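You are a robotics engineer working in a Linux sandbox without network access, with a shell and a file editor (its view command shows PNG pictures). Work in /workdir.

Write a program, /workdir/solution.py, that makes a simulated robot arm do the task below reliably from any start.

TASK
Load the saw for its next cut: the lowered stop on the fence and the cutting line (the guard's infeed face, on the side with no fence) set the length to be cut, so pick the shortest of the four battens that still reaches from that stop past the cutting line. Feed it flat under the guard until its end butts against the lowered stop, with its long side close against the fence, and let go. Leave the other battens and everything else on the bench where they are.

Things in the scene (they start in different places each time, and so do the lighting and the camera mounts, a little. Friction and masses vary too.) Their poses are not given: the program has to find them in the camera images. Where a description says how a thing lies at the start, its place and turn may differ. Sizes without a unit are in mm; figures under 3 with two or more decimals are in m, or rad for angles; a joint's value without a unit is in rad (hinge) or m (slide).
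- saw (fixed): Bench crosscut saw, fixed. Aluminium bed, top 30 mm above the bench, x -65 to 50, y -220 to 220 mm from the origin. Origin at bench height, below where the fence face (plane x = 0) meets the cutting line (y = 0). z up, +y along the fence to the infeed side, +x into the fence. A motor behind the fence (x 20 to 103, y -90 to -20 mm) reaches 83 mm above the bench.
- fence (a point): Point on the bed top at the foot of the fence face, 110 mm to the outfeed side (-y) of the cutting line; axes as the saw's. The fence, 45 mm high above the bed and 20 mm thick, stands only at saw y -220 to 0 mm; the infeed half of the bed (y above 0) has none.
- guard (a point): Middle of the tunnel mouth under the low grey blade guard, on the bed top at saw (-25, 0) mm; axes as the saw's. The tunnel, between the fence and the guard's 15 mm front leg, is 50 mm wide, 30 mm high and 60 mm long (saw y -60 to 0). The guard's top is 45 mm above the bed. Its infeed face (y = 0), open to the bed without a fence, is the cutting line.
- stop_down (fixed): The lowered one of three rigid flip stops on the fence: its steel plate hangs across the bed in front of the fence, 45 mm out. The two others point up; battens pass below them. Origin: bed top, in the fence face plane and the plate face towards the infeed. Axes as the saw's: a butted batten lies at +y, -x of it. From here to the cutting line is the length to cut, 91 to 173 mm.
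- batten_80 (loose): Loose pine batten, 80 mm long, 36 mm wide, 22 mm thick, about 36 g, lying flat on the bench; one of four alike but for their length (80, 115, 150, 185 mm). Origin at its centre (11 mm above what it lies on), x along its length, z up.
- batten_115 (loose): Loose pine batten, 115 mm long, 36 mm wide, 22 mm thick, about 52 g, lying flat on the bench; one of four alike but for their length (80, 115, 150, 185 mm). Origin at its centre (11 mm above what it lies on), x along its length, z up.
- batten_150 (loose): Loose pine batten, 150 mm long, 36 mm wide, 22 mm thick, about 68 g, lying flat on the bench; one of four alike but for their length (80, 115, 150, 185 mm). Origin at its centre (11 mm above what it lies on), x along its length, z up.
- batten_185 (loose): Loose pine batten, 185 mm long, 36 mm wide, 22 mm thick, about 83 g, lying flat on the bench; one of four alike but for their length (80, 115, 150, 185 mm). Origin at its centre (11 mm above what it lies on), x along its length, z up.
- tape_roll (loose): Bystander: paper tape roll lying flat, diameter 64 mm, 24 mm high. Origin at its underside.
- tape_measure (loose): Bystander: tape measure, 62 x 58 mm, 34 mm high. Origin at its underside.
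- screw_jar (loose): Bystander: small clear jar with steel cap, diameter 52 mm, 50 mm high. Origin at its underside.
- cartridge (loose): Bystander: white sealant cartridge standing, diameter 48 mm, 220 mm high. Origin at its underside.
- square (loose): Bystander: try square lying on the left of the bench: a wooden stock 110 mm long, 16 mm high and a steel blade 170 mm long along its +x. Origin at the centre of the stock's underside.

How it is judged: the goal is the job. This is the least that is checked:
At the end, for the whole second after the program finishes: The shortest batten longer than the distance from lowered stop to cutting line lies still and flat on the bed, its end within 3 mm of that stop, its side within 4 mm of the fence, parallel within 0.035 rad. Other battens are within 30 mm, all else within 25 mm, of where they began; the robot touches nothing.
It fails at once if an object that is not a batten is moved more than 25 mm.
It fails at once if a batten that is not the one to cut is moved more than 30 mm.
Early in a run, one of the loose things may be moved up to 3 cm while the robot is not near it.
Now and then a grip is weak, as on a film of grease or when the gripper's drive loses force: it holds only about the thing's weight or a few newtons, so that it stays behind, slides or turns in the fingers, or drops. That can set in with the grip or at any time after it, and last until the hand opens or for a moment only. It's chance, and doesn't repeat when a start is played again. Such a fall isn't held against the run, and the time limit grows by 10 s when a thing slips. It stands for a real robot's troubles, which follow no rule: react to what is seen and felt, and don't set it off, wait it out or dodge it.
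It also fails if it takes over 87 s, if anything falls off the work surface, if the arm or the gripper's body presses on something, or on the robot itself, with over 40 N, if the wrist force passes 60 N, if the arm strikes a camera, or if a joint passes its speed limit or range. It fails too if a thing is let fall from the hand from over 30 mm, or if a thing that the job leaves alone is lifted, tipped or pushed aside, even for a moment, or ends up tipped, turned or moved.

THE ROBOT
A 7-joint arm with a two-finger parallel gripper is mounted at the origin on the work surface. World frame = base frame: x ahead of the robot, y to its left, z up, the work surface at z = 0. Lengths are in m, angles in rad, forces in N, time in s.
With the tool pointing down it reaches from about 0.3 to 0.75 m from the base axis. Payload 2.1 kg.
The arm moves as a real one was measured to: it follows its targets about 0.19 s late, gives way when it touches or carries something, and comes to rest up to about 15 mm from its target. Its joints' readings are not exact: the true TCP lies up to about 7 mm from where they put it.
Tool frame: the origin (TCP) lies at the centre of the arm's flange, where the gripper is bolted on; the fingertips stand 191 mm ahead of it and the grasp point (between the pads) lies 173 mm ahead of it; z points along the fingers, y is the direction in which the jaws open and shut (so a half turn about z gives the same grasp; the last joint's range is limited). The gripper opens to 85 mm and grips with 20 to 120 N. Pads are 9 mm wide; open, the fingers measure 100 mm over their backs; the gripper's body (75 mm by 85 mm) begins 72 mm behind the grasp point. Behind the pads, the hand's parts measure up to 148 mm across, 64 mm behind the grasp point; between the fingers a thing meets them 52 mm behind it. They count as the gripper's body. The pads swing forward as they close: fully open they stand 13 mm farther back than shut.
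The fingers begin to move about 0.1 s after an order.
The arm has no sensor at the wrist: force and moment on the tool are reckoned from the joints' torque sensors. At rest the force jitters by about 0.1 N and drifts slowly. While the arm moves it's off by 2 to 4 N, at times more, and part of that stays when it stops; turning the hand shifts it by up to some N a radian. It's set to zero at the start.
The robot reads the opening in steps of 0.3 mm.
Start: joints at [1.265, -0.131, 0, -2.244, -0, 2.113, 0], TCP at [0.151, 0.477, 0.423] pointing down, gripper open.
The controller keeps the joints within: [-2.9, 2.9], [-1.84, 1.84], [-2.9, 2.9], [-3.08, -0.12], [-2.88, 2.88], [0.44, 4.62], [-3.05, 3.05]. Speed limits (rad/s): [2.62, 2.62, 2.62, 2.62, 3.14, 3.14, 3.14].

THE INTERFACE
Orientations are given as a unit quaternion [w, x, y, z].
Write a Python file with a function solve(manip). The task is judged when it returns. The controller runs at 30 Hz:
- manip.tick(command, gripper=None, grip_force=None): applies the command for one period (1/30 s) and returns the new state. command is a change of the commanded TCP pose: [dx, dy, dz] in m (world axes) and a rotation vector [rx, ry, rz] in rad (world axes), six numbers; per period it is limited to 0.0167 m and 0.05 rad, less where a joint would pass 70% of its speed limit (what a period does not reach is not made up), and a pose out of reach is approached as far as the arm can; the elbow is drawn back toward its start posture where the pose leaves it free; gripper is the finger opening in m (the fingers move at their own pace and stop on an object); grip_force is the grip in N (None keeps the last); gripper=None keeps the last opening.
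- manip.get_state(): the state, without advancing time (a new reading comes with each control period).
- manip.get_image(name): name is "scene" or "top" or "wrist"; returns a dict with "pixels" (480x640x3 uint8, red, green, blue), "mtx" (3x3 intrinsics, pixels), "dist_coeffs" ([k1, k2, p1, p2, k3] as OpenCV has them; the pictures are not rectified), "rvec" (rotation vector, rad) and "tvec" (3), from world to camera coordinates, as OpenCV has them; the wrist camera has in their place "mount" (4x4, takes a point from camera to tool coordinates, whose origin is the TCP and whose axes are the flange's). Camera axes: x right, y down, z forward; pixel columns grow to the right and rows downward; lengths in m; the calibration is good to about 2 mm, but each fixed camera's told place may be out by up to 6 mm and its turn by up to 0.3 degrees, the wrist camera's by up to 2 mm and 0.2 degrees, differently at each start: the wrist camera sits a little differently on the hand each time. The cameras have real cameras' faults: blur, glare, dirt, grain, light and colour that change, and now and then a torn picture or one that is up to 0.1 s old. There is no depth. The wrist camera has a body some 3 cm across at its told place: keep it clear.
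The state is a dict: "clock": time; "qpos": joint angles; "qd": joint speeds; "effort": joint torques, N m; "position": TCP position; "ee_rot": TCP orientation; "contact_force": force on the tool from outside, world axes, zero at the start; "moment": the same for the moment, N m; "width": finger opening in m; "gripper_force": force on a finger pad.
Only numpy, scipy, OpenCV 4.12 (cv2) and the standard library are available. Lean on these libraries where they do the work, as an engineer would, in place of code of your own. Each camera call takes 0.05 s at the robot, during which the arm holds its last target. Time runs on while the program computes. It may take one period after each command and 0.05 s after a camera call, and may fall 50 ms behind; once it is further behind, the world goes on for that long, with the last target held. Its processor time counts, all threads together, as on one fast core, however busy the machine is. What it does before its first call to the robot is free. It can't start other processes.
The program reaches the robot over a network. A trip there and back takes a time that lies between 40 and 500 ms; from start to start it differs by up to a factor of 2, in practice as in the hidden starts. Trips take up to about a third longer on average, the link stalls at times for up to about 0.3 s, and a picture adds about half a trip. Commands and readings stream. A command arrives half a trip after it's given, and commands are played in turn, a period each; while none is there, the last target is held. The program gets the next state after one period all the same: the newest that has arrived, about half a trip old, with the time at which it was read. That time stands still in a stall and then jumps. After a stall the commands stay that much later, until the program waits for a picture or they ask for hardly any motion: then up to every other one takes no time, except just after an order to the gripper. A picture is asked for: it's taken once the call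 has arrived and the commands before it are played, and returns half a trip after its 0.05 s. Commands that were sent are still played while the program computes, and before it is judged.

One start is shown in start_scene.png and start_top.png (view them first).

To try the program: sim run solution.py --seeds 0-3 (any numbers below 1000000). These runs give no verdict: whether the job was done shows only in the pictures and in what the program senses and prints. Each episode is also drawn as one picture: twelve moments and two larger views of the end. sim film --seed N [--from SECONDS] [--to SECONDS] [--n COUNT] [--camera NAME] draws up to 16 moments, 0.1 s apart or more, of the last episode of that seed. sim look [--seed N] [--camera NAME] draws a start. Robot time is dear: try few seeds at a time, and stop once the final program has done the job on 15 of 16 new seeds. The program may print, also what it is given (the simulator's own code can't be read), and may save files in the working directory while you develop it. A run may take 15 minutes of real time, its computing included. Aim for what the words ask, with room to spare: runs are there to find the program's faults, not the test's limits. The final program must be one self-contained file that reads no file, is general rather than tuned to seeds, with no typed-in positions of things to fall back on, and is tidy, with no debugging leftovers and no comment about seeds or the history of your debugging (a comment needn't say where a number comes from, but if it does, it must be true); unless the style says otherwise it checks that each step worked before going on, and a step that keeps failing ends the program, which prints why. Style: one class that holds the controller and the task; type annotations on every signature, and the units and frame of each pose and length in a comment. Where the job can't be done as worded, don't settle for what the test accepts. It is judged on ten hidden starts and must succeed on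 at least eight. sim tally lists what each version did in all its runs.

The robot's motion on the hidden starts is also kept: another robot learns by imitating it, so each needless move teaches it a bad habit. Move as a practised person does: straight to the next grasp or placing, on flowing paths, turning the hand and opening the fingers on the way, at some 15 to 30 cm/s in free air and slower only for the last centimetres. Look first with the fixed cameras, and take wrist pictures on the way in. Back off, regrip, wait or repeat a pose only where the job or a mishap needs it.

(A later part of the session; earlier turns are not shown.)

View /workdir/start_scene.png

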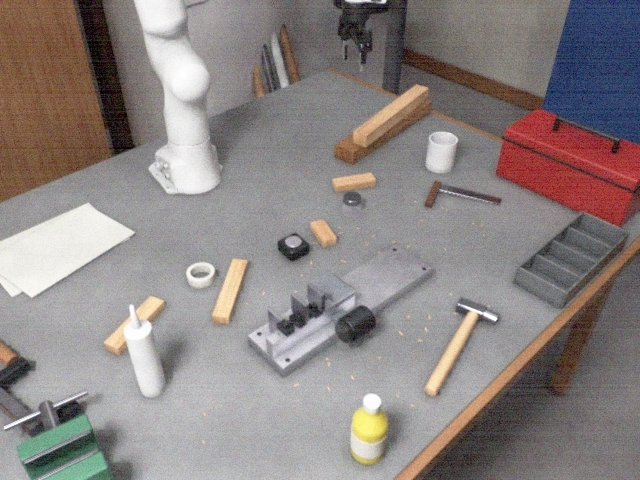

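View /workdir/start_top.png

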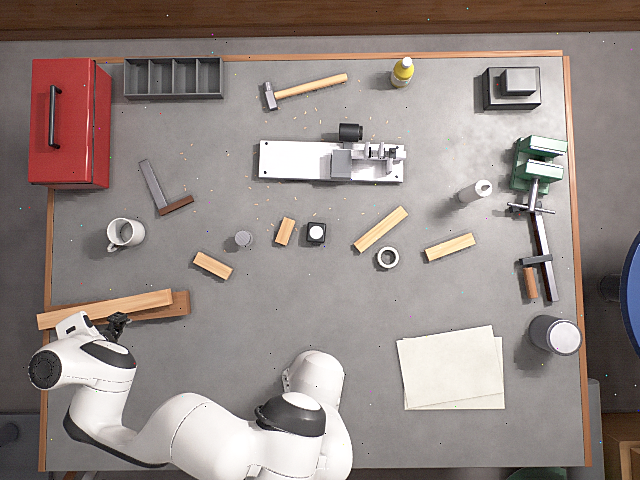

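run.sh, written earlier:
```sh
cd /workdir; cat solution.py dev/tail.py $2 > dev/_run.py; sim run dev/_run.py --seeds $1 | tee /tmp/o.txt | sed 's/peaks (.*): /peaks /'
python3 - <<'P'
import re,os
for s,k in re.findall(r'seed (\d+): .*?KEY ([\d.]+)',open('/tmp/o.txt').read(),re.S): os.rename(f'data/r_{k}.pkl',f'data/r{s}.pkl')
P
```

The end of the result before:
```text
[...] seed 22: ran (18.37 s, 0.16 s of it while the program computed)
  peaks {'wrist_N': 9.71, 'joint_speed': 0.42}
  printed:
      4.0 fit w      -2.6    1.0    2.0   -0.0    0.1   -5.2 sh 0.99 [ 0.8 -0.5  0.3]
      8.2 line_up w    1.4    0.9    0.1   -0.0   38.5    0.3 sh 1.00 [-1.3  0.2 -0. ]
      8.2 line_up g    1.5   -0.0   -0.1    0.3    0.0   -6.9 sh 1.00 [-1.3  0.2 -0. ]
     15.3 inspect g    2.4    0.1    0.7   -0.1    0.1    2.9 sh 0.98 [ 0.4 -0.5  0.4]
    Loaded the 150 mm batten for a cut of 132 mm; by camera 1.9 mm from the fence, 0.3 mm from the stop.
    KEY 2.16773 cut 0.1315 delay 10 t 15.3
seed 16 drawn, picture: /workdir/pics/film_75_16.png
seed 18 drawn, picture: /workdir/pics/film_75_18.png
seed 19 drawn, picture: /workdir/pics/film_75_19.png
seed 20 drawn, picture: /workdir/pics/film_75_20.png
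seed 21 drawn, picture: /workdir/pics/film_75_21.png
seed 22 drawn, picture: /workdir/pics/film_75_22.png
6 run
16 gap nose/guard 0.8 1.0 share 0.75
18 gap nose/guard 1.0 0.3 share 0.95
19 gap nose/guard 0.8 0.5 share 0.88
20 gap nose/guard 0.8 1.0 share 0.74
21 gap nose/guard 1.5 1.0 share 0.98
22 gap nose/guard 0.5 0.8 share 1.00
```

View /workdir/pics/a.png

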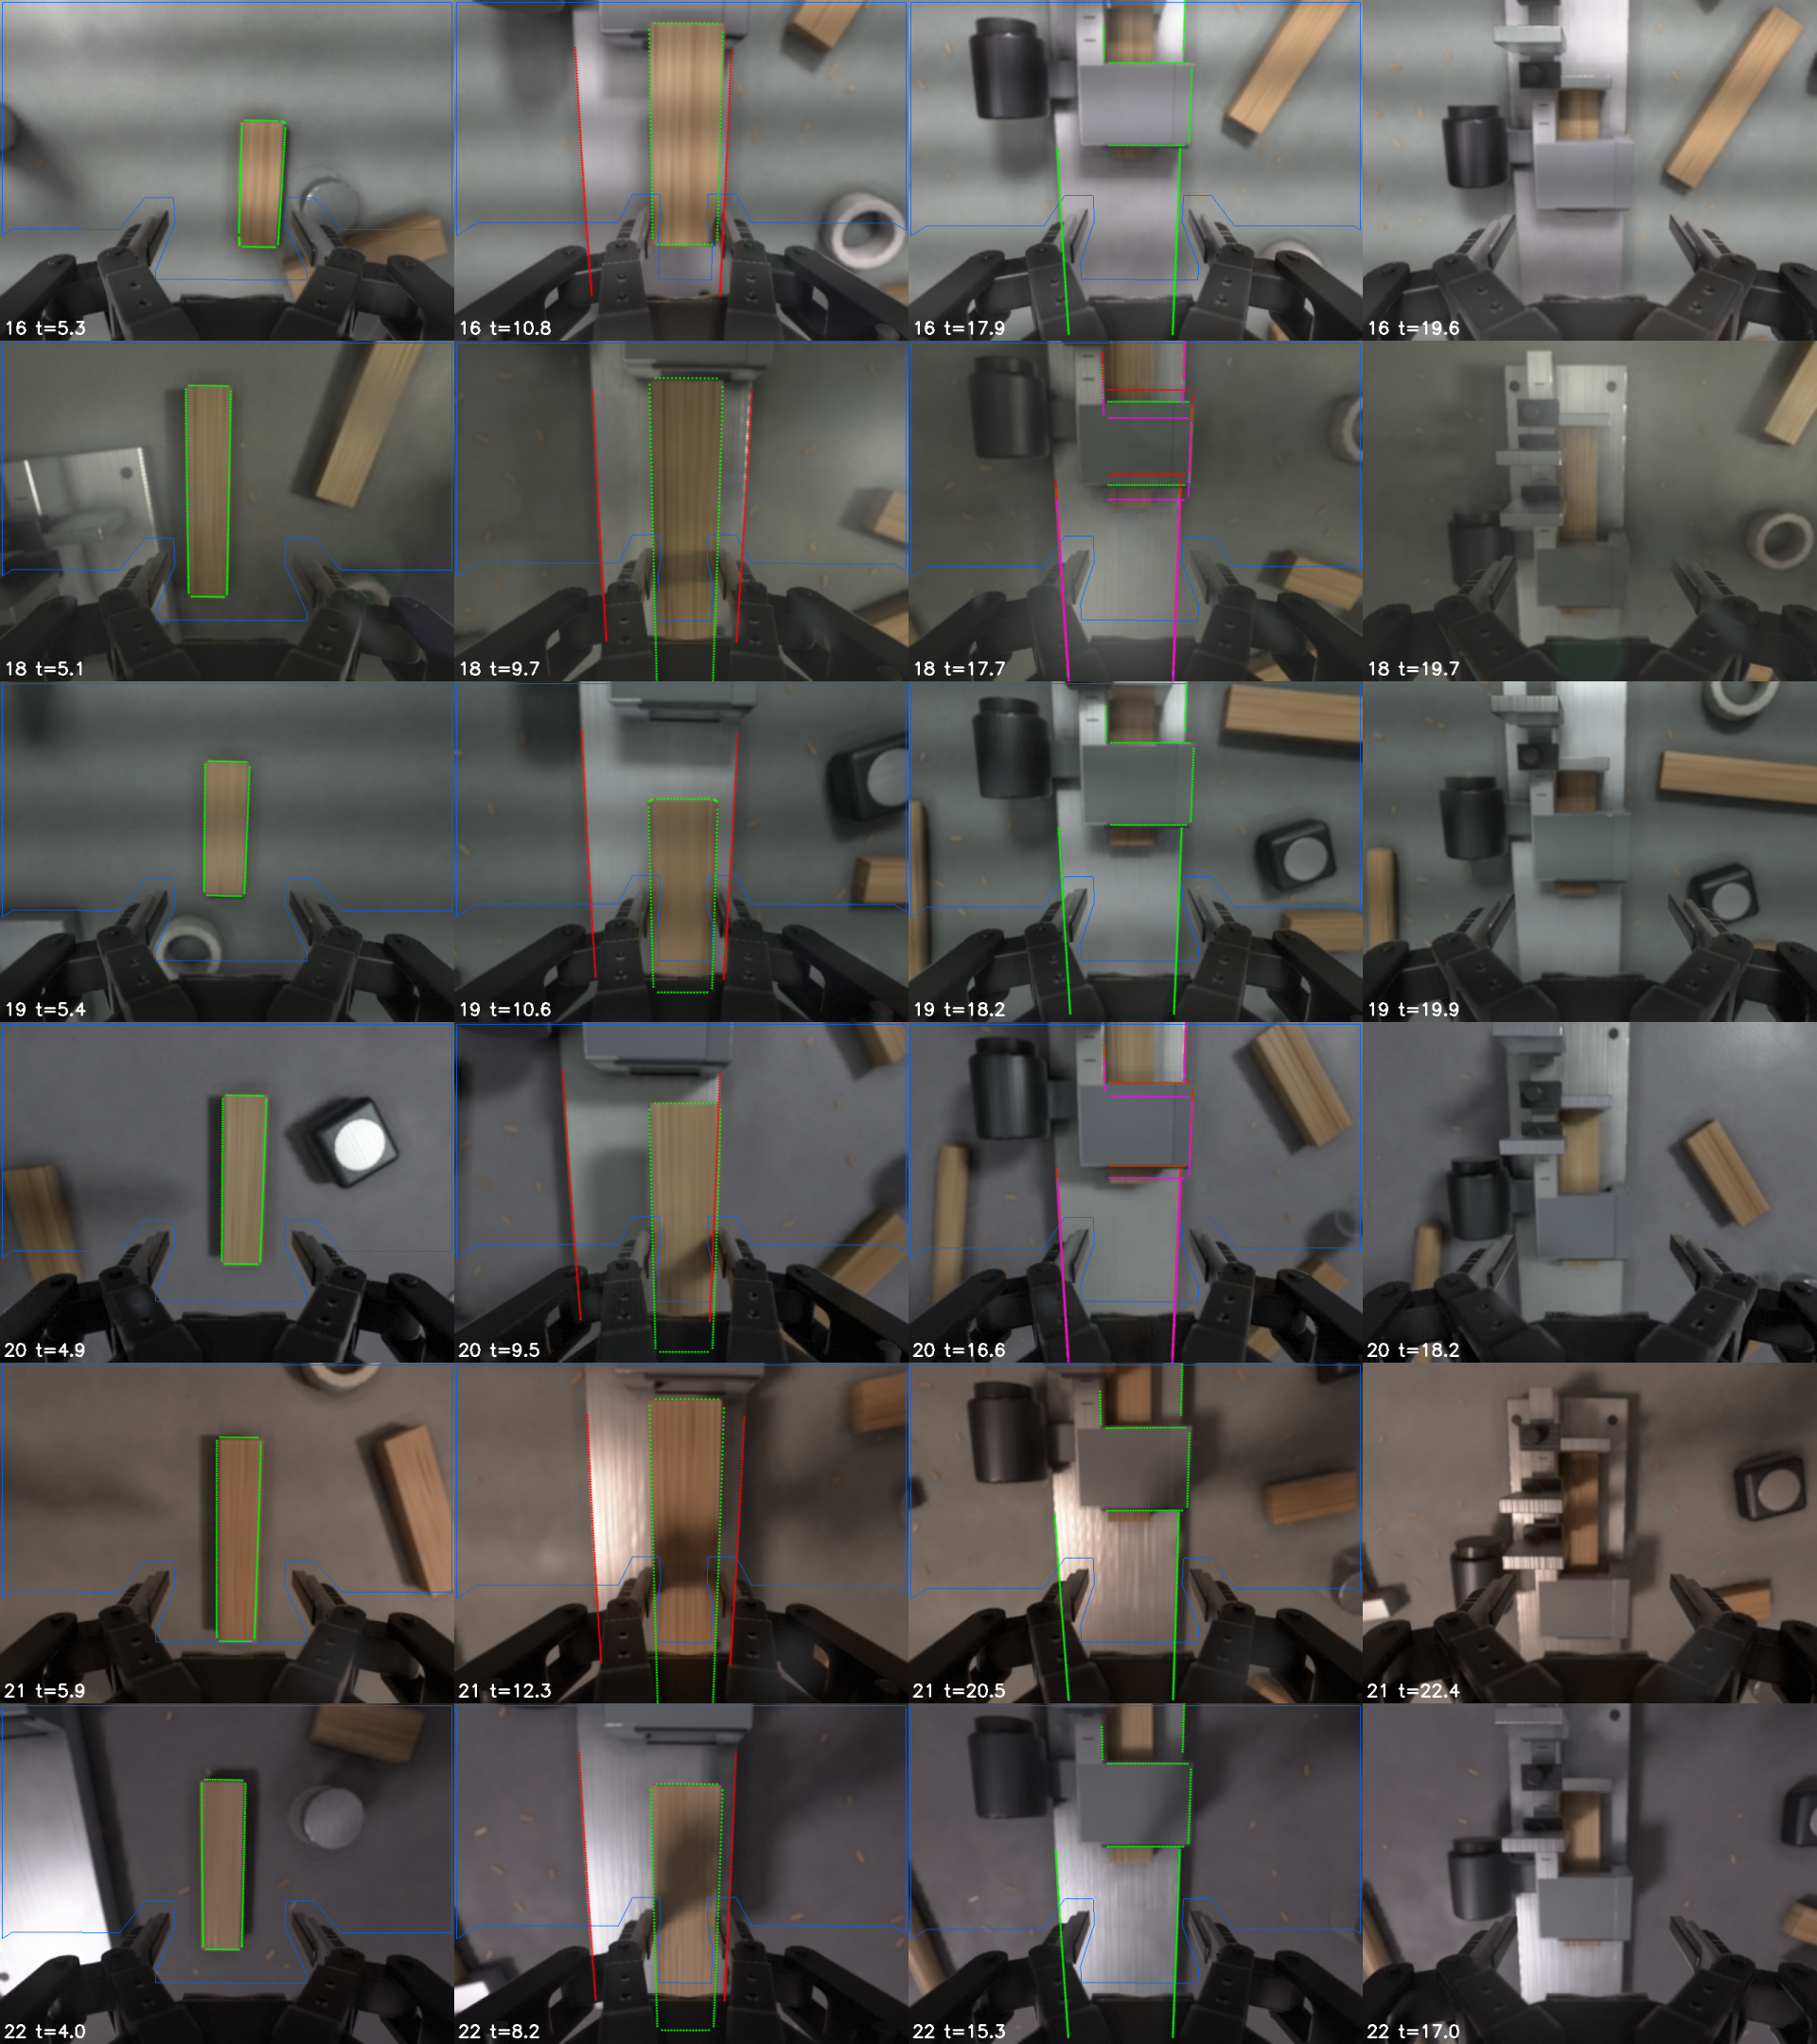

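```bash
cd /workdir; PYTHONPATH=dev python3 - <<'E'
from ed import *
rep("self.on_bed(stand_off, 0.003, LINE_UP_LIFT)","self.on_bed(stand_off, -0.002, LINE_UP_LIFT)")
rep("6, 66.0","6, 62.0")
rep('''def find_cut(view: View, saw: Array) -> tuple[float, float]:
    """The length to cut (m), and its score's lead over any other place on the fence.''','''def find_cut(view: View, saw: Array) -> float:
    """The length to cut (m), from the lowered stop's place on the fence.''')
between("    cut = cuts[score.argmax()]","\n\ndef wooden_shapes","    return float(cuts[score.argmax()])\n")
rep("find_cut(top, saw)[0]","find_cut(top, saw)")
rep('''        if self.entered:
            if self.target[2, 3] < GUARD_Z:
                self.withdraw()
            return
''','''        if self.entered:
            return
''')
between("    def attempt(","    def run(",'''    def attempt(self) -> None:
        """Do what is left of the job."""
        if not self.entered:
            self.approach()
            self.pick()
            self.bring()
            self.line_up()
            self.feed()
            self.move([(pose(*SLACK * self.saw[:3, 1]) @ self.end_grip(), FAST)], then=0.0)
            self.seat()
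        elif self.target[2, 3] > GUARD_Z:  # else the seating broke off, and a look comes first
            self.descend(self.end_grip(), STRADDLE, wary=True)
            self.seat()
        self.withdraw()
        self.inspect()

''')
rep('''        _, _, _, _, pitch, roll = coordinates(self.held)
''','''        if not self.floor(self.batten):
            self.bring()
        _, _, _, _, pitch, roll = coordinates(self.held)
''')
save()
E
cat > dev/drop2.py <<'E'
_c={'a':0,'b':0}
def HOOK(m,g):
    j=m.j
    if j.held is not None and not j.entered and _c['a']<16: _c['a']+=1;return .04
    if j.held is not None and j.entered and _c['b']<25: _c['b']+=1;return .039
    return g
E
bash dev/run.sh 23-24 dev/drop2.py | grep -v ' sh '; python3 dev/truth.py 23 24; cat solution.py | sed -n '1,85p'; awk 'length>120' solution.py
```

```bash
cd /workdir; sed -n '/    # -* looking/,$p' solution.py
```

```text
seed 23: ran (35.23 s, 0.34 s of it while the program computed)
  peaks {'wrist_N': 8.31, 'joint_speed': 0.43}
  printed:
    At 8.0 s the batten slipped out of the fingers; trying again.
    At 25.8 s the batten lies 5 mm from the fence and 73 mm from the stop; trying again.
    Loaded the 185 mm batten for a cut of 167 mm; by camera 1.4 mm from the fence, -0.2 mm from the stop.
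    KEY 2.18837 cut 0.1670 delay 9 t 32.1
seed 24: ran (44.63 s, 0.52 s of it while the program computed)
  peaks {'wrist_N': 19.02, 'joint_speed': 0.38}
  printed:
    At 8.5 s the batten slipped out of the fingers; trying again.
    At 18.1 s the batten is not held as the feed needs it; trying again.
    At 35.0 s the batten lies 21 mm from the fence and 26 mm from the stop; trying again.
    Loaded the 115 mm batten for a cut of 96 mm; by camera 1.4 mm from the fence, -0.3 mm from the stop.
    KEY 2.14247 cut 0.0960 delay 12 t 41.4
seed 23 drawn, picture: /workdir/pics/film_77_23.png
seed 24 drawn, picture: /workdir/pics/film_77_24.png
2 run
23 gap nose/guard 0.8 1.0 share 0.96
24 gap nose/guard 1.0 1.0 share 0.95
"""Load the crosscut saw with the shortest batten that reaches past the cutting line.

The fixed cameras find the saw, its lowered stop and the battens. The hand takes the
batten by its middle, lays it on the bed and feeds it until the fingers reach the guard,
then shifts its grip to the very end and slides it along the fence to the stop. Wrist
pictures on the way in correct the grasp and the feed; a last one checks the result.

Lengths are in m, angles in rad, forces in N and times in s unless marked otherwise.
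A pose is a 4x4 matrix; a twist is a shift (m) and a rotation vector (rad). Frames:
  world   the robot's base, z up, the bench at z = 0.
  saw     on the bench below fence face and cutting line; +x into the fence, +y to the infeed.
  batten  at its centre, z up, x along it towards the end that enters the guard last.
  hand    between the fingertips, z up the fingers, y across the jaws, the camera at -x.
"""
from __future__ import annotations

from contextlib import suppress
from typing import Any, Callable, Sequence

import cv2
import numpy as np
from numpy.typing import ArrayLike
from scipy import ndimage
from scipy.interpolate import BSpline
from scipy.optimize import minimize
from scipy.spatial.transform import Rotation

Array = np.ndarray
View = dict[str, Any]  # a picture's channels, its lens, and "camera": the camera's pose in world

DT = 1 / 30  # s, control period
FINE = 0.0005  # m, grid for close measurements in a picture
GAMMA = 2.2  # takes brightness back to linear light, in which blur shifts no edge

# Battens, m.
LENGTHS = (0.080, 0.115, 0.150, 0.185)
WIDTH, THICK = 0.036, 0.022

# Bystanders that may stand beside a batten, m: height and radius of a circle they show, and
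# the radius they take up. The jar, the tape roll, the tape measure (its label).
ROUND_THINGS = ((0.050, 0.0225, 0.028), (0.024, 0.032, 0.032), (0.034, 0.020, 0.035))

# The saw's shape, m, saw frame.
BED_X, BED_Y, BED_Z = (-0.065, 0.050), 0.220, 0.030
GUARD_Y, GUARD_Z = -0.060, 0.075
BOLTS = np.array([[x, y, BED_Z] for x in (-0.050, 0.040) for y in (-0.202, 0.202)])
MOTOR = np.array([[0.080, -0.050, BED_Z]])  # a point the motor covers, seen from above
BLOCK_X, BLOCK_LENGTH, BLOCK_Z = (-0.005, 0.023), 0.020, 0.092  # a stop's black hinge block
PLATE_X, PLATE_THICK, PLATE_Z = (-0.043, -0.015), 0.010, 0.079  # a lowered stop's plate
RAISED_X, RAISED_Z = (0.019, 0.029), 0.137  # where a raised plate shows behind the fence
CUT_RANGE = (0.088, 0.176)  # lengths to cut that are searched

# The job, m.
TIP_HEIGHT = 0.008  # fingertips above the batten's underside
PAD_HALF, FINGER_HALF, FINGER_THICK = 0.0045, 0.009, 0.009  # half widths of pad and finger; its thickness
HOVER = 0.100  # fingertips above the batten's centre for a wrist picture
CLEAR_Z = 0.170  # world z at which the fingertips clear the saw
LINE_UP_Y, LINE_UP_LIFT = 0.110, 0.054  # saw y, and height above the bed, for the picture of the saw
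ENTRY_GAP, ENTRY_LIFT = 0.006, 0.003  # batten to fence and to bed at the tunnel's mouth
FEED_END = 0.022  # saw y of the fingers when they let go in front of the guard
BED_PRESS, FENCE_PRESS, STOP_PRESS = 0.001, 0.001, 0.009  # aimed past each, so the soft arm leans on it
TOE_IN = 0.02  # rad, by which the batten's leading end is steered into the fence
LEAN = 0.2  # rad, of the hand away from the guard
GAP_LIMIT, SHORT_LIMIT = 0.0036, 0.0040  # camera readings, to fence and stop, that call for seating again
OPEN, LOOKING, STRADDLE, EMPTY = 0.085, 0.070, 0.058, 0.017  # finger openings
GRIP_FORCE, FORCE_LIMIT = 45.0, 16.0  # N: the grip; the contact force that ends a move
FAST, SLOW = 0.28, 0.06  # m/s: in free air; for the last centimetres
TRIES, LAST_START = 6, 62.0  # tries at the job; s after which no new try begins

# The arm: modified Denavit-Hartenberg rows (a in m, d in m, alpha in rad).
LINKS = ((0, 0.333, 0), (0, 0, -np.pi / 2), (0, 0.316, np.pi / 2), (0.0825, 0, np.pi / 2),
         (-0.0825, 0.384, -np.pi / 2), (0, 0, np.pi / 2), (0.088, 0.107, np.pi / 2))
HAND = np.array([[1, 0, 0, 0], [0, -1, 0, 0], [0, 0, -1, 0.190], [0, 0, 0, 1.0]])  # in tool, m
NEAREST, REACH = 0.38, 0.79  # m from the base axis: for corners on the way; for any pose
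WRIST_RANGE = 2.85  # rad either way, of the last joint
SLACK = 0.0015  # m, travel that the readings show but the hand does not make when it turns back
# How it follows its targets, fitted to free-air moves; SI units, per joint or per world axis.
JOINT_STIFFNESS = np.diag([40, 28, 50, 25, 35, 24, 10.0])
TOOL_STIFFNESS = np.diag([380, 380, 380, 15, 15, 15.0])
JOINT_DAMPING = np.diag([6, 6.8, 5.8, 5.4, 4, 2.3, 1.4])
TOOL_DAMPING = np.diag([37, 37, 37, 2, 2, 2.0])
JOINT_INERTIA = np.diag([0.4, 1.0, 0.45, 0.3, 0.2, 0.14, 0.08])
TOOL_INERTIA = np.diag([3.7, 3.7, 6, 0, 0, 0])
FRICTION = np.array([0.52, 0.92, 0.53, 0.72, 0.82, 0.73, 0.31])
TORQUE_BIAS = np.array([-0.2, -0.95, -0.15, 0.05, 0.02, -0.12, 0.01])
        corners = np.array([[-1, -1, 0], [1, -1, 0], [1, 1, 0], [-1, 1, 0]]) * (length / 2 + 0.008, WIDTH / 2 + 0.008, 0)
            saw, share = fit_outline(view, "grey", saw_outline, self.saw @ pose(*side * np.array(stride)), spread, reach)
        spans = np.array([[max(0.006 - self.cut, -0.11), GUARD_Y - 0.007], [0.006, np.clip(overhang - 0.002, 0.008, 0.025)]])
            raise RuntimeError(f"the batten lies {1000 * gap:.0f} mm from the fence and {1000 * short:.0f} mm from the stop")
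        place = self.on_bed(LINE_UP_Y + 0.015, -0.005, lift) @ pose(pitch=pitch - np.clip(pitch, -0.4, 0.4), roll=roll - tip)
```

```text
    # ------------------------------------------------------------ looking

    def fixed_views(self) -> list[View]:
        """The top and scene pictures; the time one takes also tells the link's delay."""
        images, clocks = [], []
        for name in ("top", "scene"):
            images.append(self.manip.get_image(name))
            clocks.append(self.manip.get_state()["clock"])
        # s; the shorter of two reckonings, as the link may have stalled during either.
        trip = min(clocks[0] - self.state["clock"] - 0.05, (clocks[1] - clocks[0] - 0.05) / 1.5)
        self.delay = round((np.clip(trip, 0.04, 0.5) + 0.13) / DT)
        return [make_view(image, np.linalg.inv(displaced(np.eye(4), np.r_[image["tvec"], image["rvec"]])))
                for image in images]

    def wrist_view(self) -> View:
        """A wrist picture once the arm is still, with the gripper masked out."""
        self.hold(2)
        image = self.manip.get_image("wrist")
        self.state, self.backlog = self.manip.get_state(), 0
        hand = self.hand()
        view = make_view(image, hand @ np.linalg.inv(HAND) @ image["mount"])
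        # Boxes round the fingers, the knuckles and the palm; m, hand frame.
        inner = self.state["width"] / 2 - 0.002
        tip = 0.012 * (self.state["width"] / OPEN) ** 3 - 0.004
        for side in (-1, 1):
            mask(view, hand, (-0.008, 0.008), (side * inner, side * (inner + 0.016)), (tip, 0.07))
            mask(view, hand, (-0.018, 0.018), (side * (inner - 0.004), side * 0.08), (tip + 0.065, 0.12))
        mask(view, hand, (-0.022, 0.022), (-0.08, 0.08), (0.105, 0.13))
        return view

    def survey(self) -> None:
        """Find the saw, its lowered stop and the battens, and choose the batten to load."""
        trouble = "the saw is not to be seen"
        for _ in range(TRIES):
            top, scene = self.fixed_views()
            saw = find_saw(top)
            if saw is None:
                continue
            self.saw, self.cut = saw, find_cut(top, saw)
            self.length = min(length for length in LENGTHS if length > self.cut)
            self.others = find_battens(top, scene, saw)
            if self.length in self.others:
                self.batten = self.others.pop(self.length)
                return
            trouble = f"the {1000 * self.length:.0f} mm batten is not to be seen"
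        raise RuntimeError(trouble)

    def fit_batten(self, view: View, guess: Array, spread: Sequence[float], reach: int) -> tuple[Array, float]:
        """fit_outline() for the batten to load; poses in world."""
        return fit_outline(view, "warmth", lambda eye: batten_outline(self.length, eye), guess, spread, reach)

    def fit_saw(self, view: View, stride: Sequence[float], spread: Sequence[float], reach: int) -> tuple[Array, float]:
        """fit_outline() for the saw; if it fits ill, also from a `stride` (m, saw xy) either side."""
        fits = []
        for side in (0, -1, 1):
            saw, share = fit_outline(view, "grey", saw_outline, self.saw @ pose(*side * np.array(stride)), spread, reach)
            fits.append((saw, share - 0.05 * abs(side) - 20 * max(abs(saw[2, 3]) - 0.004, 0)))  # it is on the bench
            if fits[-1][1] > 0.85:
                break
        return max(fits, key=lambda result: result[1])

    def spot_batten(self, view: View, radius: float) -> Array | None:
        """The batten's rough pose in world: the likeliest shape within `radius` (m) of where it was."""
        shapes = []
        for frame, length, width in wooden_shapes(view, self.batten[2, 3], self.others):
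            away = np.linalg.norm(frame[:2, 3] - self.batten[:2, 3])  # m
            if -0.4 * self.length < length - self.length < 0.04 and abs(width - WIDTH) < 0.02 and away < radius:
                shapes.append((abs(length - self.length) + abs(width - WIDTH) + 0.3 * away, frame))
        return min(shapes, key=lambda shape: shape[0], default=(0, None))[1]

    def measure_batten(self, view: View, rough: Array) -> Array | None:
        """The batten's pose in world from a rough one: lying flat or, after a fall, otherwise."""
        eye = view["camera"][:3, 3]  # m, world

        def fit(z: float, roll: float, spread: Sequence[float], doubt: float) -> tuple[Array, float]:
            guess = rough @ pose(roll=roll)  # slid along the line of sight to world height z
            guess[:3, 3] = eye + (rough[:3, 3] - eye) * (z - eye[2]) / (rough[2, 3] - eye[2])
            fitted, share = self.fit_batten(view, guess, spread, 14)
            return fitted, share - doubt

        floor = self.floor(rough)
        flat, share = fit(floor + THICK / 2, 0, (0.01, 0.004, 0.002, 0.002, 0.002, 0.1), 0)
        # The height of what it lies on is known better than one picture tells it.
        if abs(flat[2, 3] - floor - THICK / 2) < 0.011:
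            flat = levelled(flat, floor + THICK / 2)
        fits = [(flat, share)]
        if share < 0.9:
            fits.append(fit(floor + WIDTH / 2, np.pi / 2, (0.01, 0.002, 0.004, 0.002, 0.1, 0.002), 0.05))
            fits += [fit(BED_Z, roll, (0.01, 0.01, 0.015, 0.2, 0.2, 0.1), 0.22) for roll in (0, -0.6, 0.6)]
        fitted, share = max(fits, key=lambda result: result[1])
        return fitted if share > 0.55 else None

    # ------------------------------------------------------------ the job

    def on_bed(self, y: float, gap: float, lift: float = 0.0) -> Array:
        """World pose of a batten centred at saw y, `gap` from the fence and `lift` above the bed (m)."""
        return self.saw @ pose(-WIDTH / 2 - gap, y, BED_Z + THICK / 2 + lift, np.pi / 2)

    def floor(self, frame: Array) -> float:
        """World height (m) of the bed or the bench, whichever is below a pose in world."""
        x, y, _ = relative(self.saw, frame)[:3, 3]
        return BED_Z if BED_X[0] < x < BED_X[1] and abs(y) < BED_Y else 0.0

    def over_outfeed(self, points: ArrayLike) -> bool:
        """Whether any of the points (m, world) is above, or just beside, the saw's tall half."""
        x, y, _ = transform(np.linalg.inv(self.saw), points).T
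        return bool(np.any((x > BED_X[0] - 0.012) & (-BED_Y - 0.01 < y) & (y < 0.005)))

    def handier_way(self, batten: Array) -> Array:
        """A batten's pose in world, end for end if that spares the wrist a turn or its limit."""
        bearing = np.arctan2(batten[1, 3], batten[0, 3])

        def effort(frame: Array) -> float:
            yaw = coordinates(frame)[3]
            return (abs(yaw - coordinates(self.target)[3]) + abs(yaw - coordinates(self.on_bed(0, 0))[3])
                    + 100 * (abs(bearing - yaw) > WRIST_RANGE))

        return min(batten, batten @ pose(yaw=np.pi), key=effort)

    def fly(self, goal: Array) -> None:
        """Take the empty hand to a pose in world, staying high and wide of the robot's base."""
        rows = np.linspace(coordinates(self.target), coordinates(goal), 4)
        if np.linalg.norm(goal[:2, 3] - self.target[:2, 3]) > 0.15:
            rows = wide_of_base(rows)
            rows[1:3, 2] = np.maximum(rows[1:3, 2], CLEAR_Z)
        self.opening = LOOKING
        self.move([(pose(*row), FAST) for row in rows[1:]])

    def approach(self) -> None:
        """Fly above the batten and measure it with the wrist camera."""
        expected = self.batten[:2, 3]  # m, world
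        for _ in range(2):
            # Slightly behind its middle (m, batten x), the camera sees both its ends.
            x, y, z, yaw, _, _ = coordinates(self.handier_way(self.batten) @ pose(x=0.012))
            self.fly(pose(x, y, CLEAR_Z if self.over_outfeed([[x, y, z]]) else z + HOVER, yaw))
            view = self.wrist_view()
            rough = self.spot_batten(view, 0.08)
            if rough is None:
                break
            self.batten = self.handier_way(rough)
            fitted = self.measure_batten(view, self.batten)
            if fitted is not None and np.linalg.norm(fitted[:2, 3] - (x, y)) < 0.06:
                self.batten, self.beside = fitted, find_round_things(view, fitted)
                if not self.mishaps:
                    self.register(fitted[:2, 3] - expected)
                return
        raise RuntimeError("the wrist camera cannot make out the batten")

    def register(self, offset: Array) -> None:
        """Shift what the fixed cameras saw by most of the batten's offset (m, world xy) from there."""
        if np.linalg.norm(offset) < 0.016:  # else the batten itself has been moved
            shift = pose(*0.7 * offset)
            self.saw = shift @ self.saw
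            self.others = {length: shift @ other for length, other in self.others.items()}

    def descend(self, grip: Array, opening: float, wary: bool) -> None:
        """Lower the hand, `opening` (m) wide, along its fingers to a pose in world, and start to shut."""
        self.opening = opening
        speeds = (0.10, 0.04, 0.04) if wary else (FAST, 0.18, SLOW)  # m/s
        self.move([(grip @ pose(z=height), speed) for height, speed in zip((0.08, 0.035, 0), speeds)], then=0.0)

    def room(self, grip: Array, opening: float) -> tuple[float, int]:
        """The fingers' least clearance (m) and its side (hand y), at pose `grip` (world) and `opening` (m)."""
        boxes = [(self.saw @ pose(np.mean(BED_X)), (np.ptp(BED_X) / 2, BED_Y), BED_Z),  # pose, half sizes, top
                 *((other, (length / 2, WIDTH / 2), THICK) for length, other in self.others.items())]
        gaps = [(np.inf, 1)]
        for side in (-1, 1):
            finger = transform(grip, [[x, side * (opening / 2 + y), 0]
                                      for x in (-FINGER_HALF, 0, FINGER_HALF) for y in (0, FINGER_THICK)])  # m, world
            gaps += [((abs(transform(np.linalg.inv(frame), finger)[:, :2]) - half).max(axis=1).min(), side)
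                     for frame, half, top in boxes if grip[2, 3] < top]
            gaps += [(np.linalg.norm((finger - centre)[:, :2], axis=1).min() - radius, side)
                     for centre, radius in self.beside]
        return min(gaps)

    def drag(self, distance: float) -> None:
        """Draw the batten sideways (m, hand y) with the shut fingertips pressed on its top."""
        top = self.batten[2, 3] + abs(self.batten[2, 1:3]) @ (WIDTH, THICK) / 2  # m, world z
        start = levelled(self.batten, top) @ pose(y=0.004 * np.sign(distance))
        self.opening = 0.0
        self.move([(start @ pose(z=0.04), 0.15), (start @ pose(z=0.012), 0.03), (start @ pose(z=-0.007), 0.03)], True)
        self.move([(start @ pose(y=distance, z=-0.007), 0.04)], touching=True)
        self.move([(start @ pose(y=distance, z=0.03), 0.15)], touching=True)

    def pick(self) -> None:
        """Grip the batten as near its middle as its neighbours allow."""
        x, y, z, yaw, pitch, _ = coordinates(self.batten)
        middle = pose(x, y, z, yaw, pitch) @ pose(z=TIP_HEIGHT - THICK / 2)  # hand pose in world
        across = abs(relative(middle, self.batten)[1, 1:3]) @ (WIDTH, THICK)  # m, between the jaws
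        choices = []
        for along in np.arange(-0.05, 0.051, 0.005):  # m, batten x
            for spare, penalty in ((0.015, 0), (0.010, 0.003)):  # m: the opening beyond the batten; its price
                if abs(along) < self.length / 2 - 0.015:
                    room, side = self.room(middle @ pose(along), across + spare)
                    merit = (min(room, 0.008) - penalty - 0.08 * abs(along) - 0.006 * (not self.feedable(along))
                             - 0.02 * any(abs(along - tried) < 0.028 for tried in self.missed))
                    choices.append((merit, along, across + spare, room, side))
        _, along, opening, room, side = max(choices)
        if room < (0.002 if self.mishaps else -0.003):  # m; only a fall is likely to hem it in
            room, side = self.room(middle, opening)
            self.drag(side * (min(room, 0) - 0.009))
            raise RuntimeError("the batten had to be drawn out to make room for the fingers")
        self.leaned = abs(self.batten[2, 2]) < np.cos(0.03)
        self.missed.append(along)
        self.descend(middle @ pose(along), opening, wary=self.mishaps > 0 or room < 0.005)
        self.close()
        self.missed = []

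    def feedable(self, along: float) -> bool:
        """Whether a grip at batten x `along` (m) leaves enough ahead to feed, and that end in view."""
        return FEED_END + 0.012 < self.length / 2 + along < 0.108

    def bring(self) -> None:
        """Lift the batten and carry it, round the guard and the stops, above the infeed."""
        centre = self.held[0, 3]  # m, hand x
        stand_off = max(LINE_UP_Y, self.length / 2 - centre + 0.015)  # m, saw y of the hand
        start, end = coordinates(self.target), coordinates(self.on_bed(stand_off, -0.002, LINE_UP_LIFT))
        lifted = np.r_[start[:2], max(end[2], start[2] + 0.02), start[3:]]
        direct = np.linspace(lifted, end, 4)
        direct[1:3, 3] += (end[3] - start[3]) * np.array([0.2, 0.28])  # most of the turn comes early
        footprint = [[centre + share * self.length, y, 0]
                     for share in np.linspace(-0.5, 0.5, 7) for y in (-0.02, 0.02)]  # m, hand frame
        # Ever wider ways round and, failing those, one over the guard's corner; m, saw frame.
        detours = [[[-d, 0, 0], [-d, min(2 * d, (end[1] - start[1]) / 3), 0]] for d in np.arange(0.01, 0.11, 0.015)]
        for detour in (np.zeros((2, 3)), *detours, [[-0.07, 0, 0.03], [-0.07, 0, 0.03]]):
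            rows = direct.copy()
            rows[1:3, :3] += detour @ self.saw[:3, :3].T
            corners = [(pose(z=0.012) @ self.target, FAST), *((pose(*row), FAST) for row in wide_of_base(rows))]
            path = curve([(self.target, FAST), *corners])[80::6]
            if not self.over_outfeed(np.vstack([transform(pose(*row[:6]), footprint) for row in path])):
                break
        self.move(corners)

    def line_up(self) -> None:
        """Measure the saw, and the batten in the hand, in one wrist picture."""
        view = self.wrist_view()
        if self.state["width"] < EMPTY:
            raise RuntimeError("the batten slipped out of the fingers")
        if abs(self.state["width"] - WIDTH) > 0.006:
            raise RuntimeError("the batten is not held by its sides")
        hand = self.hand()
        batten, share = self.fit_batten(view, hand @ self.held, (0.01, 0.002, 0.001, 0.002, 0.05, 0.002), 20)
        x, y, _, _, pitch, _ = coordinates(relative(self.held, relative(hand, batten)))
        if share < 0.5 or abs(pitch) > 0.1:
            self.held = relative(hand, batten)
            raise RuntimeError("the batten has turned in the fingers")
        gripped, self.held = -self.held[0, 3], self.held @ pose(x, y)
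        if self.leaned or not self.feedable(gripped) or abs(x) > 0.012:
            raise RuntimeError("the batten is not held as the feed needs it")
        half = np.array([self.length, WIDTH, THICK]) / 2 + 0.003
        mask(view, batten, *np.column_stack([-half, half]))
        saw, share = self.fit_saw(view, (0.012, 0), (0.008, 0.001, 0.002, 0.002, 0.002, 0.008), 20)
        if share < 0.4:
            raise RuntimeError("the wrist camera cannot make out the saw's bed")
        self.saw = levelled(saw @ pose(y=find_mouth(view, saw)), 0)

    def feed(self) -> None:
        """Lay the batten on the bed, slide it in until the fingers near the guard, and let go."""
        mouth = self.length / 2  # m, saw y of its centre as its end reaches the guard
        last = self.on_bed(FEED_END + self.held[0, 3], ENTRY_GAP / 2, -BED_PRESS)
        self.carry([(self.on_bed(mouth + 0.016, ENTRY_GAP, 0.020), 0.14),
                    (self.on_bed(mouth + 0.013, ENTRY_GAP, ENTRY_LIFT), 0.03),
                    (self.on_bed(mouth - 0.003, ENTRY_GAP, ENTRY_LIFT), SLOW),
                    (last, 0.15)], touching=True)
        self.release()
        if relative(last, self.batten)[0, 3] > 0.012:
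            self.relax()
            raise RuntimeError("the batten caught at the guard's mouth")
        self.entered = True

    def end_grip(self) -> Array:
        """The hand's pose in world for pinching the batten's end, leaning away from the guard."""
        depth = np.clip(self.length - self.cut - 0.007, 0.0065, 0.011)  # m of batten between the pads
        return self.batten @ pose(self.length / 2 - depth + PAD_HALF, 0, TIP_HEIGHT - THICK / 2, 0, LEAN)

    def seat(self) -> None:
        """Pinch the batten's end, slide it along the fence until the stop holds it, and let go."""
        self.close()
        _, start, height = relative(self.saw, self.batten)[:3, 3]  # m, its centre in saw, lying on the bed
        butted = min(self.length / 2 - self.cut, start)  # m, saw y of its centre at the stop
        toe = pose(x=self.length / 2) @ pose(yaw=TOE_IN) @ pose(x=-self.length / 2)  # about the gripped end

        def pressed(y: float) -> Array:
            # Pressing the overhang instead would lever the far end off, about the fence's corner.
            return self.on_bed(y, -FENCE_PRESS, height - BED_Z - THICK / 2 - BED_PRESS) @ toe

        corners = [(pressed(butted + share * (start - butted)), speed) for share, speed in ((0.45, 0.14), (0.1, 0.04))]
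        for overrun in STOP_PRESS * np.arange(1, 4):  # m
            self.carry([*corners, (pressed(butted - overrun), 0.04)], touching=True)
            self.catch_up()
            if relative(self.target, self.hand())[0, 3] > STOP_PRESS / 2.5:
                break
            corners = []
        else:
            raise RuntimeError("the batten met no stop")
        self.relax()
        self.hold(2, touching=True)
        self.release()

    def withdraw(self) -> None:
        """Lift the open hand off the batten, to where the camera sees it either side of the guard."""
        self.move([(self.target @ pose(z=0.05), FAST), (self.on_bed(0.03, 0.006, HOVER), FAST)])

    def inspect(self) -> None:
        """Check by wrist camera that the batten lies along the fence and reaches the stop."""
        view = self.wrist_view()
        saw, _ = self.fit_saw(view, (0, 0.011), (0.002, 0.004, 0.001, 0.001, 0.001, 0.005), 12)
        saw = saw @ pose(y=np.clip(find_mouth(view, saw) - 0.001, -0.005, 0.005))  # the line stands proud
        overhang = find_overhang(view, saw)
        if overhang is None:
            self.entered = False
            raise RuntimeError("the batten is not under the guard")
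        self.saw = levelled(saw, 0)
        # The gap is measured either side of the guard (m, saw y), and carried on to the stop.
        spans = np.array([[max(0.006 - self.cut, -0.11), GUARD_Y - 0.007], [0.006, np.clip(overhang - 0.002, 0.008, 0.025)]])
        slope, at_mouth = np.polyfit(spans.mean(axis=1), [find_gap(view, saw, ys) for ys in spans], 1)
        centre = overhang - self.length / 2
        self.batten = self.on_bed(centre, at_mouth + slope * centre) @ pose(yaw=slope)
        gap = max(at_mouth, at_mouth - slope * self.cut)
        short = overhang - (self.length - self.cut)
        if gap > GAP_LIMIT or short > SHORT_LIMIT:
            raise RuntimeError(f"the batten lies {1000 * gap:.0f} mm from the fence and {1000 * short:.0f} mm from the stop")
        print(f"Loaded the {1000 * self.length:.0f} mm batten for a cut of {1000 * self.cut:.0f} mm; "
              f"by camera {1000 * gap:.1f} mm from the fence, {1000 * short:.1f} mm from the stop.")

    def lay_down(self) -> None:
        """Set a badly held batten on the infeed bed; one held on edge is tipped, to fall flat."""
        if not self.floor(self.batten):
            self.bring()
        _, _, _, _, pitch, roll = coordinates(self.held)
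        tip = 0.75 * (roll > np.pi / 4)  # rad
        lift = (WIDTH * np.cos(tip) + THICK * np.sin(tip) - THICK) / 2 if tip else 0.001  # m
        place = self.on_bed(LINE_UP_Y + 0.015, -0.005, lift) @ pose(pitch=pitch - np.clip(pitch, -0.4, 0.4), roll=roll - tip)
        self.carry([(pose(z=0.02) @ place, 0.15), (place, SLOW)], touching=True)

    def recover(self) -> None:
        """After a mishap: free the hand, and find the batten again."""
        if self.held is not None and self.state["width"] > EMPTY and not self.entered:
            with suppress(RuntimeError):  # meeting the bed early is as good
                self.lay_down()
        if self.opening < STRADDLE:
            self.release()
        if self.entered:
            return
        self.batten = levelled(self.batten, self.floor(self.batten) + THICK / 2)
        x, y, _ = self.batten[:3, 3]
        self.move([(self.target @ pose(z=max(0.8 * CLEAR_Z - self.target[2, 3], 0.005)), FAST),
                   (pose(x, y, CLEAR_Z, coordinates(self.target)[3]) @ pose(x=0.04), FAST)])
        found = self.spot_batten(self.wrist_view(), 0.2)
        astray = twist_between(self.target, self.hand())
        if np.linalg.norm(astray * LEVER) > 0.007:  # a joint's limit has cut some command short
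            self.commanded = displaced(self.commanded, astray)
        if found is None:
            self.fly(self.home)
            sightings = [self.spot_batten(view, 0.35) for view in self.fixed_views()]
            found = next((frame for frame in sightings if frame is not None), None)
        if found is None:
            raise LookupError("no camera can find the batten again")
        self.batten = found

    def attempt(self) -> None:
        """Do what is left of the job."""
        if not self.entered:
            self.approach()
            self.pick()
            self.bring()
            self.line_up()
            self.feed()
            self.move([(pose(*SLACK * self.saw[:3, 1]) @ self.end_grip(), FAST)], then=0.0)
            self.seat()
        elif self.target[2, 3] > GUARD_Z:  # else the seating broke off, and a look comes first
            self.descend(self.end_grip(), STRADDLE, wary=True)
            self.seat()
        self.withdraw()
        self.inspect()

    def run(self) -> None:
        """Do the job, recovering from mishaps while tries and time last."""
        self.survey()
        while True:
            try:
                if self.mishaps:
                    self.recover()
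                self.attempt()
                return
            except RuntimeError as trouble:
                self.mishaps += 1
                if self.mishaps == TRIES or self.state["clock"] > LAST_START:
                    raise
                print(f"At {self.state['clock']:.1f} s {trouble}; trying again.")


def solve(manip: Any) -> None:
    """Load the saw, or print why that could not be done."""
    cv2.setNumThreads(1)
    try:
        SawLoader(manip).run()
    except (RuntimeError, LookupError) as trouble:
        print(f"Gave up: {trouble}.")
```

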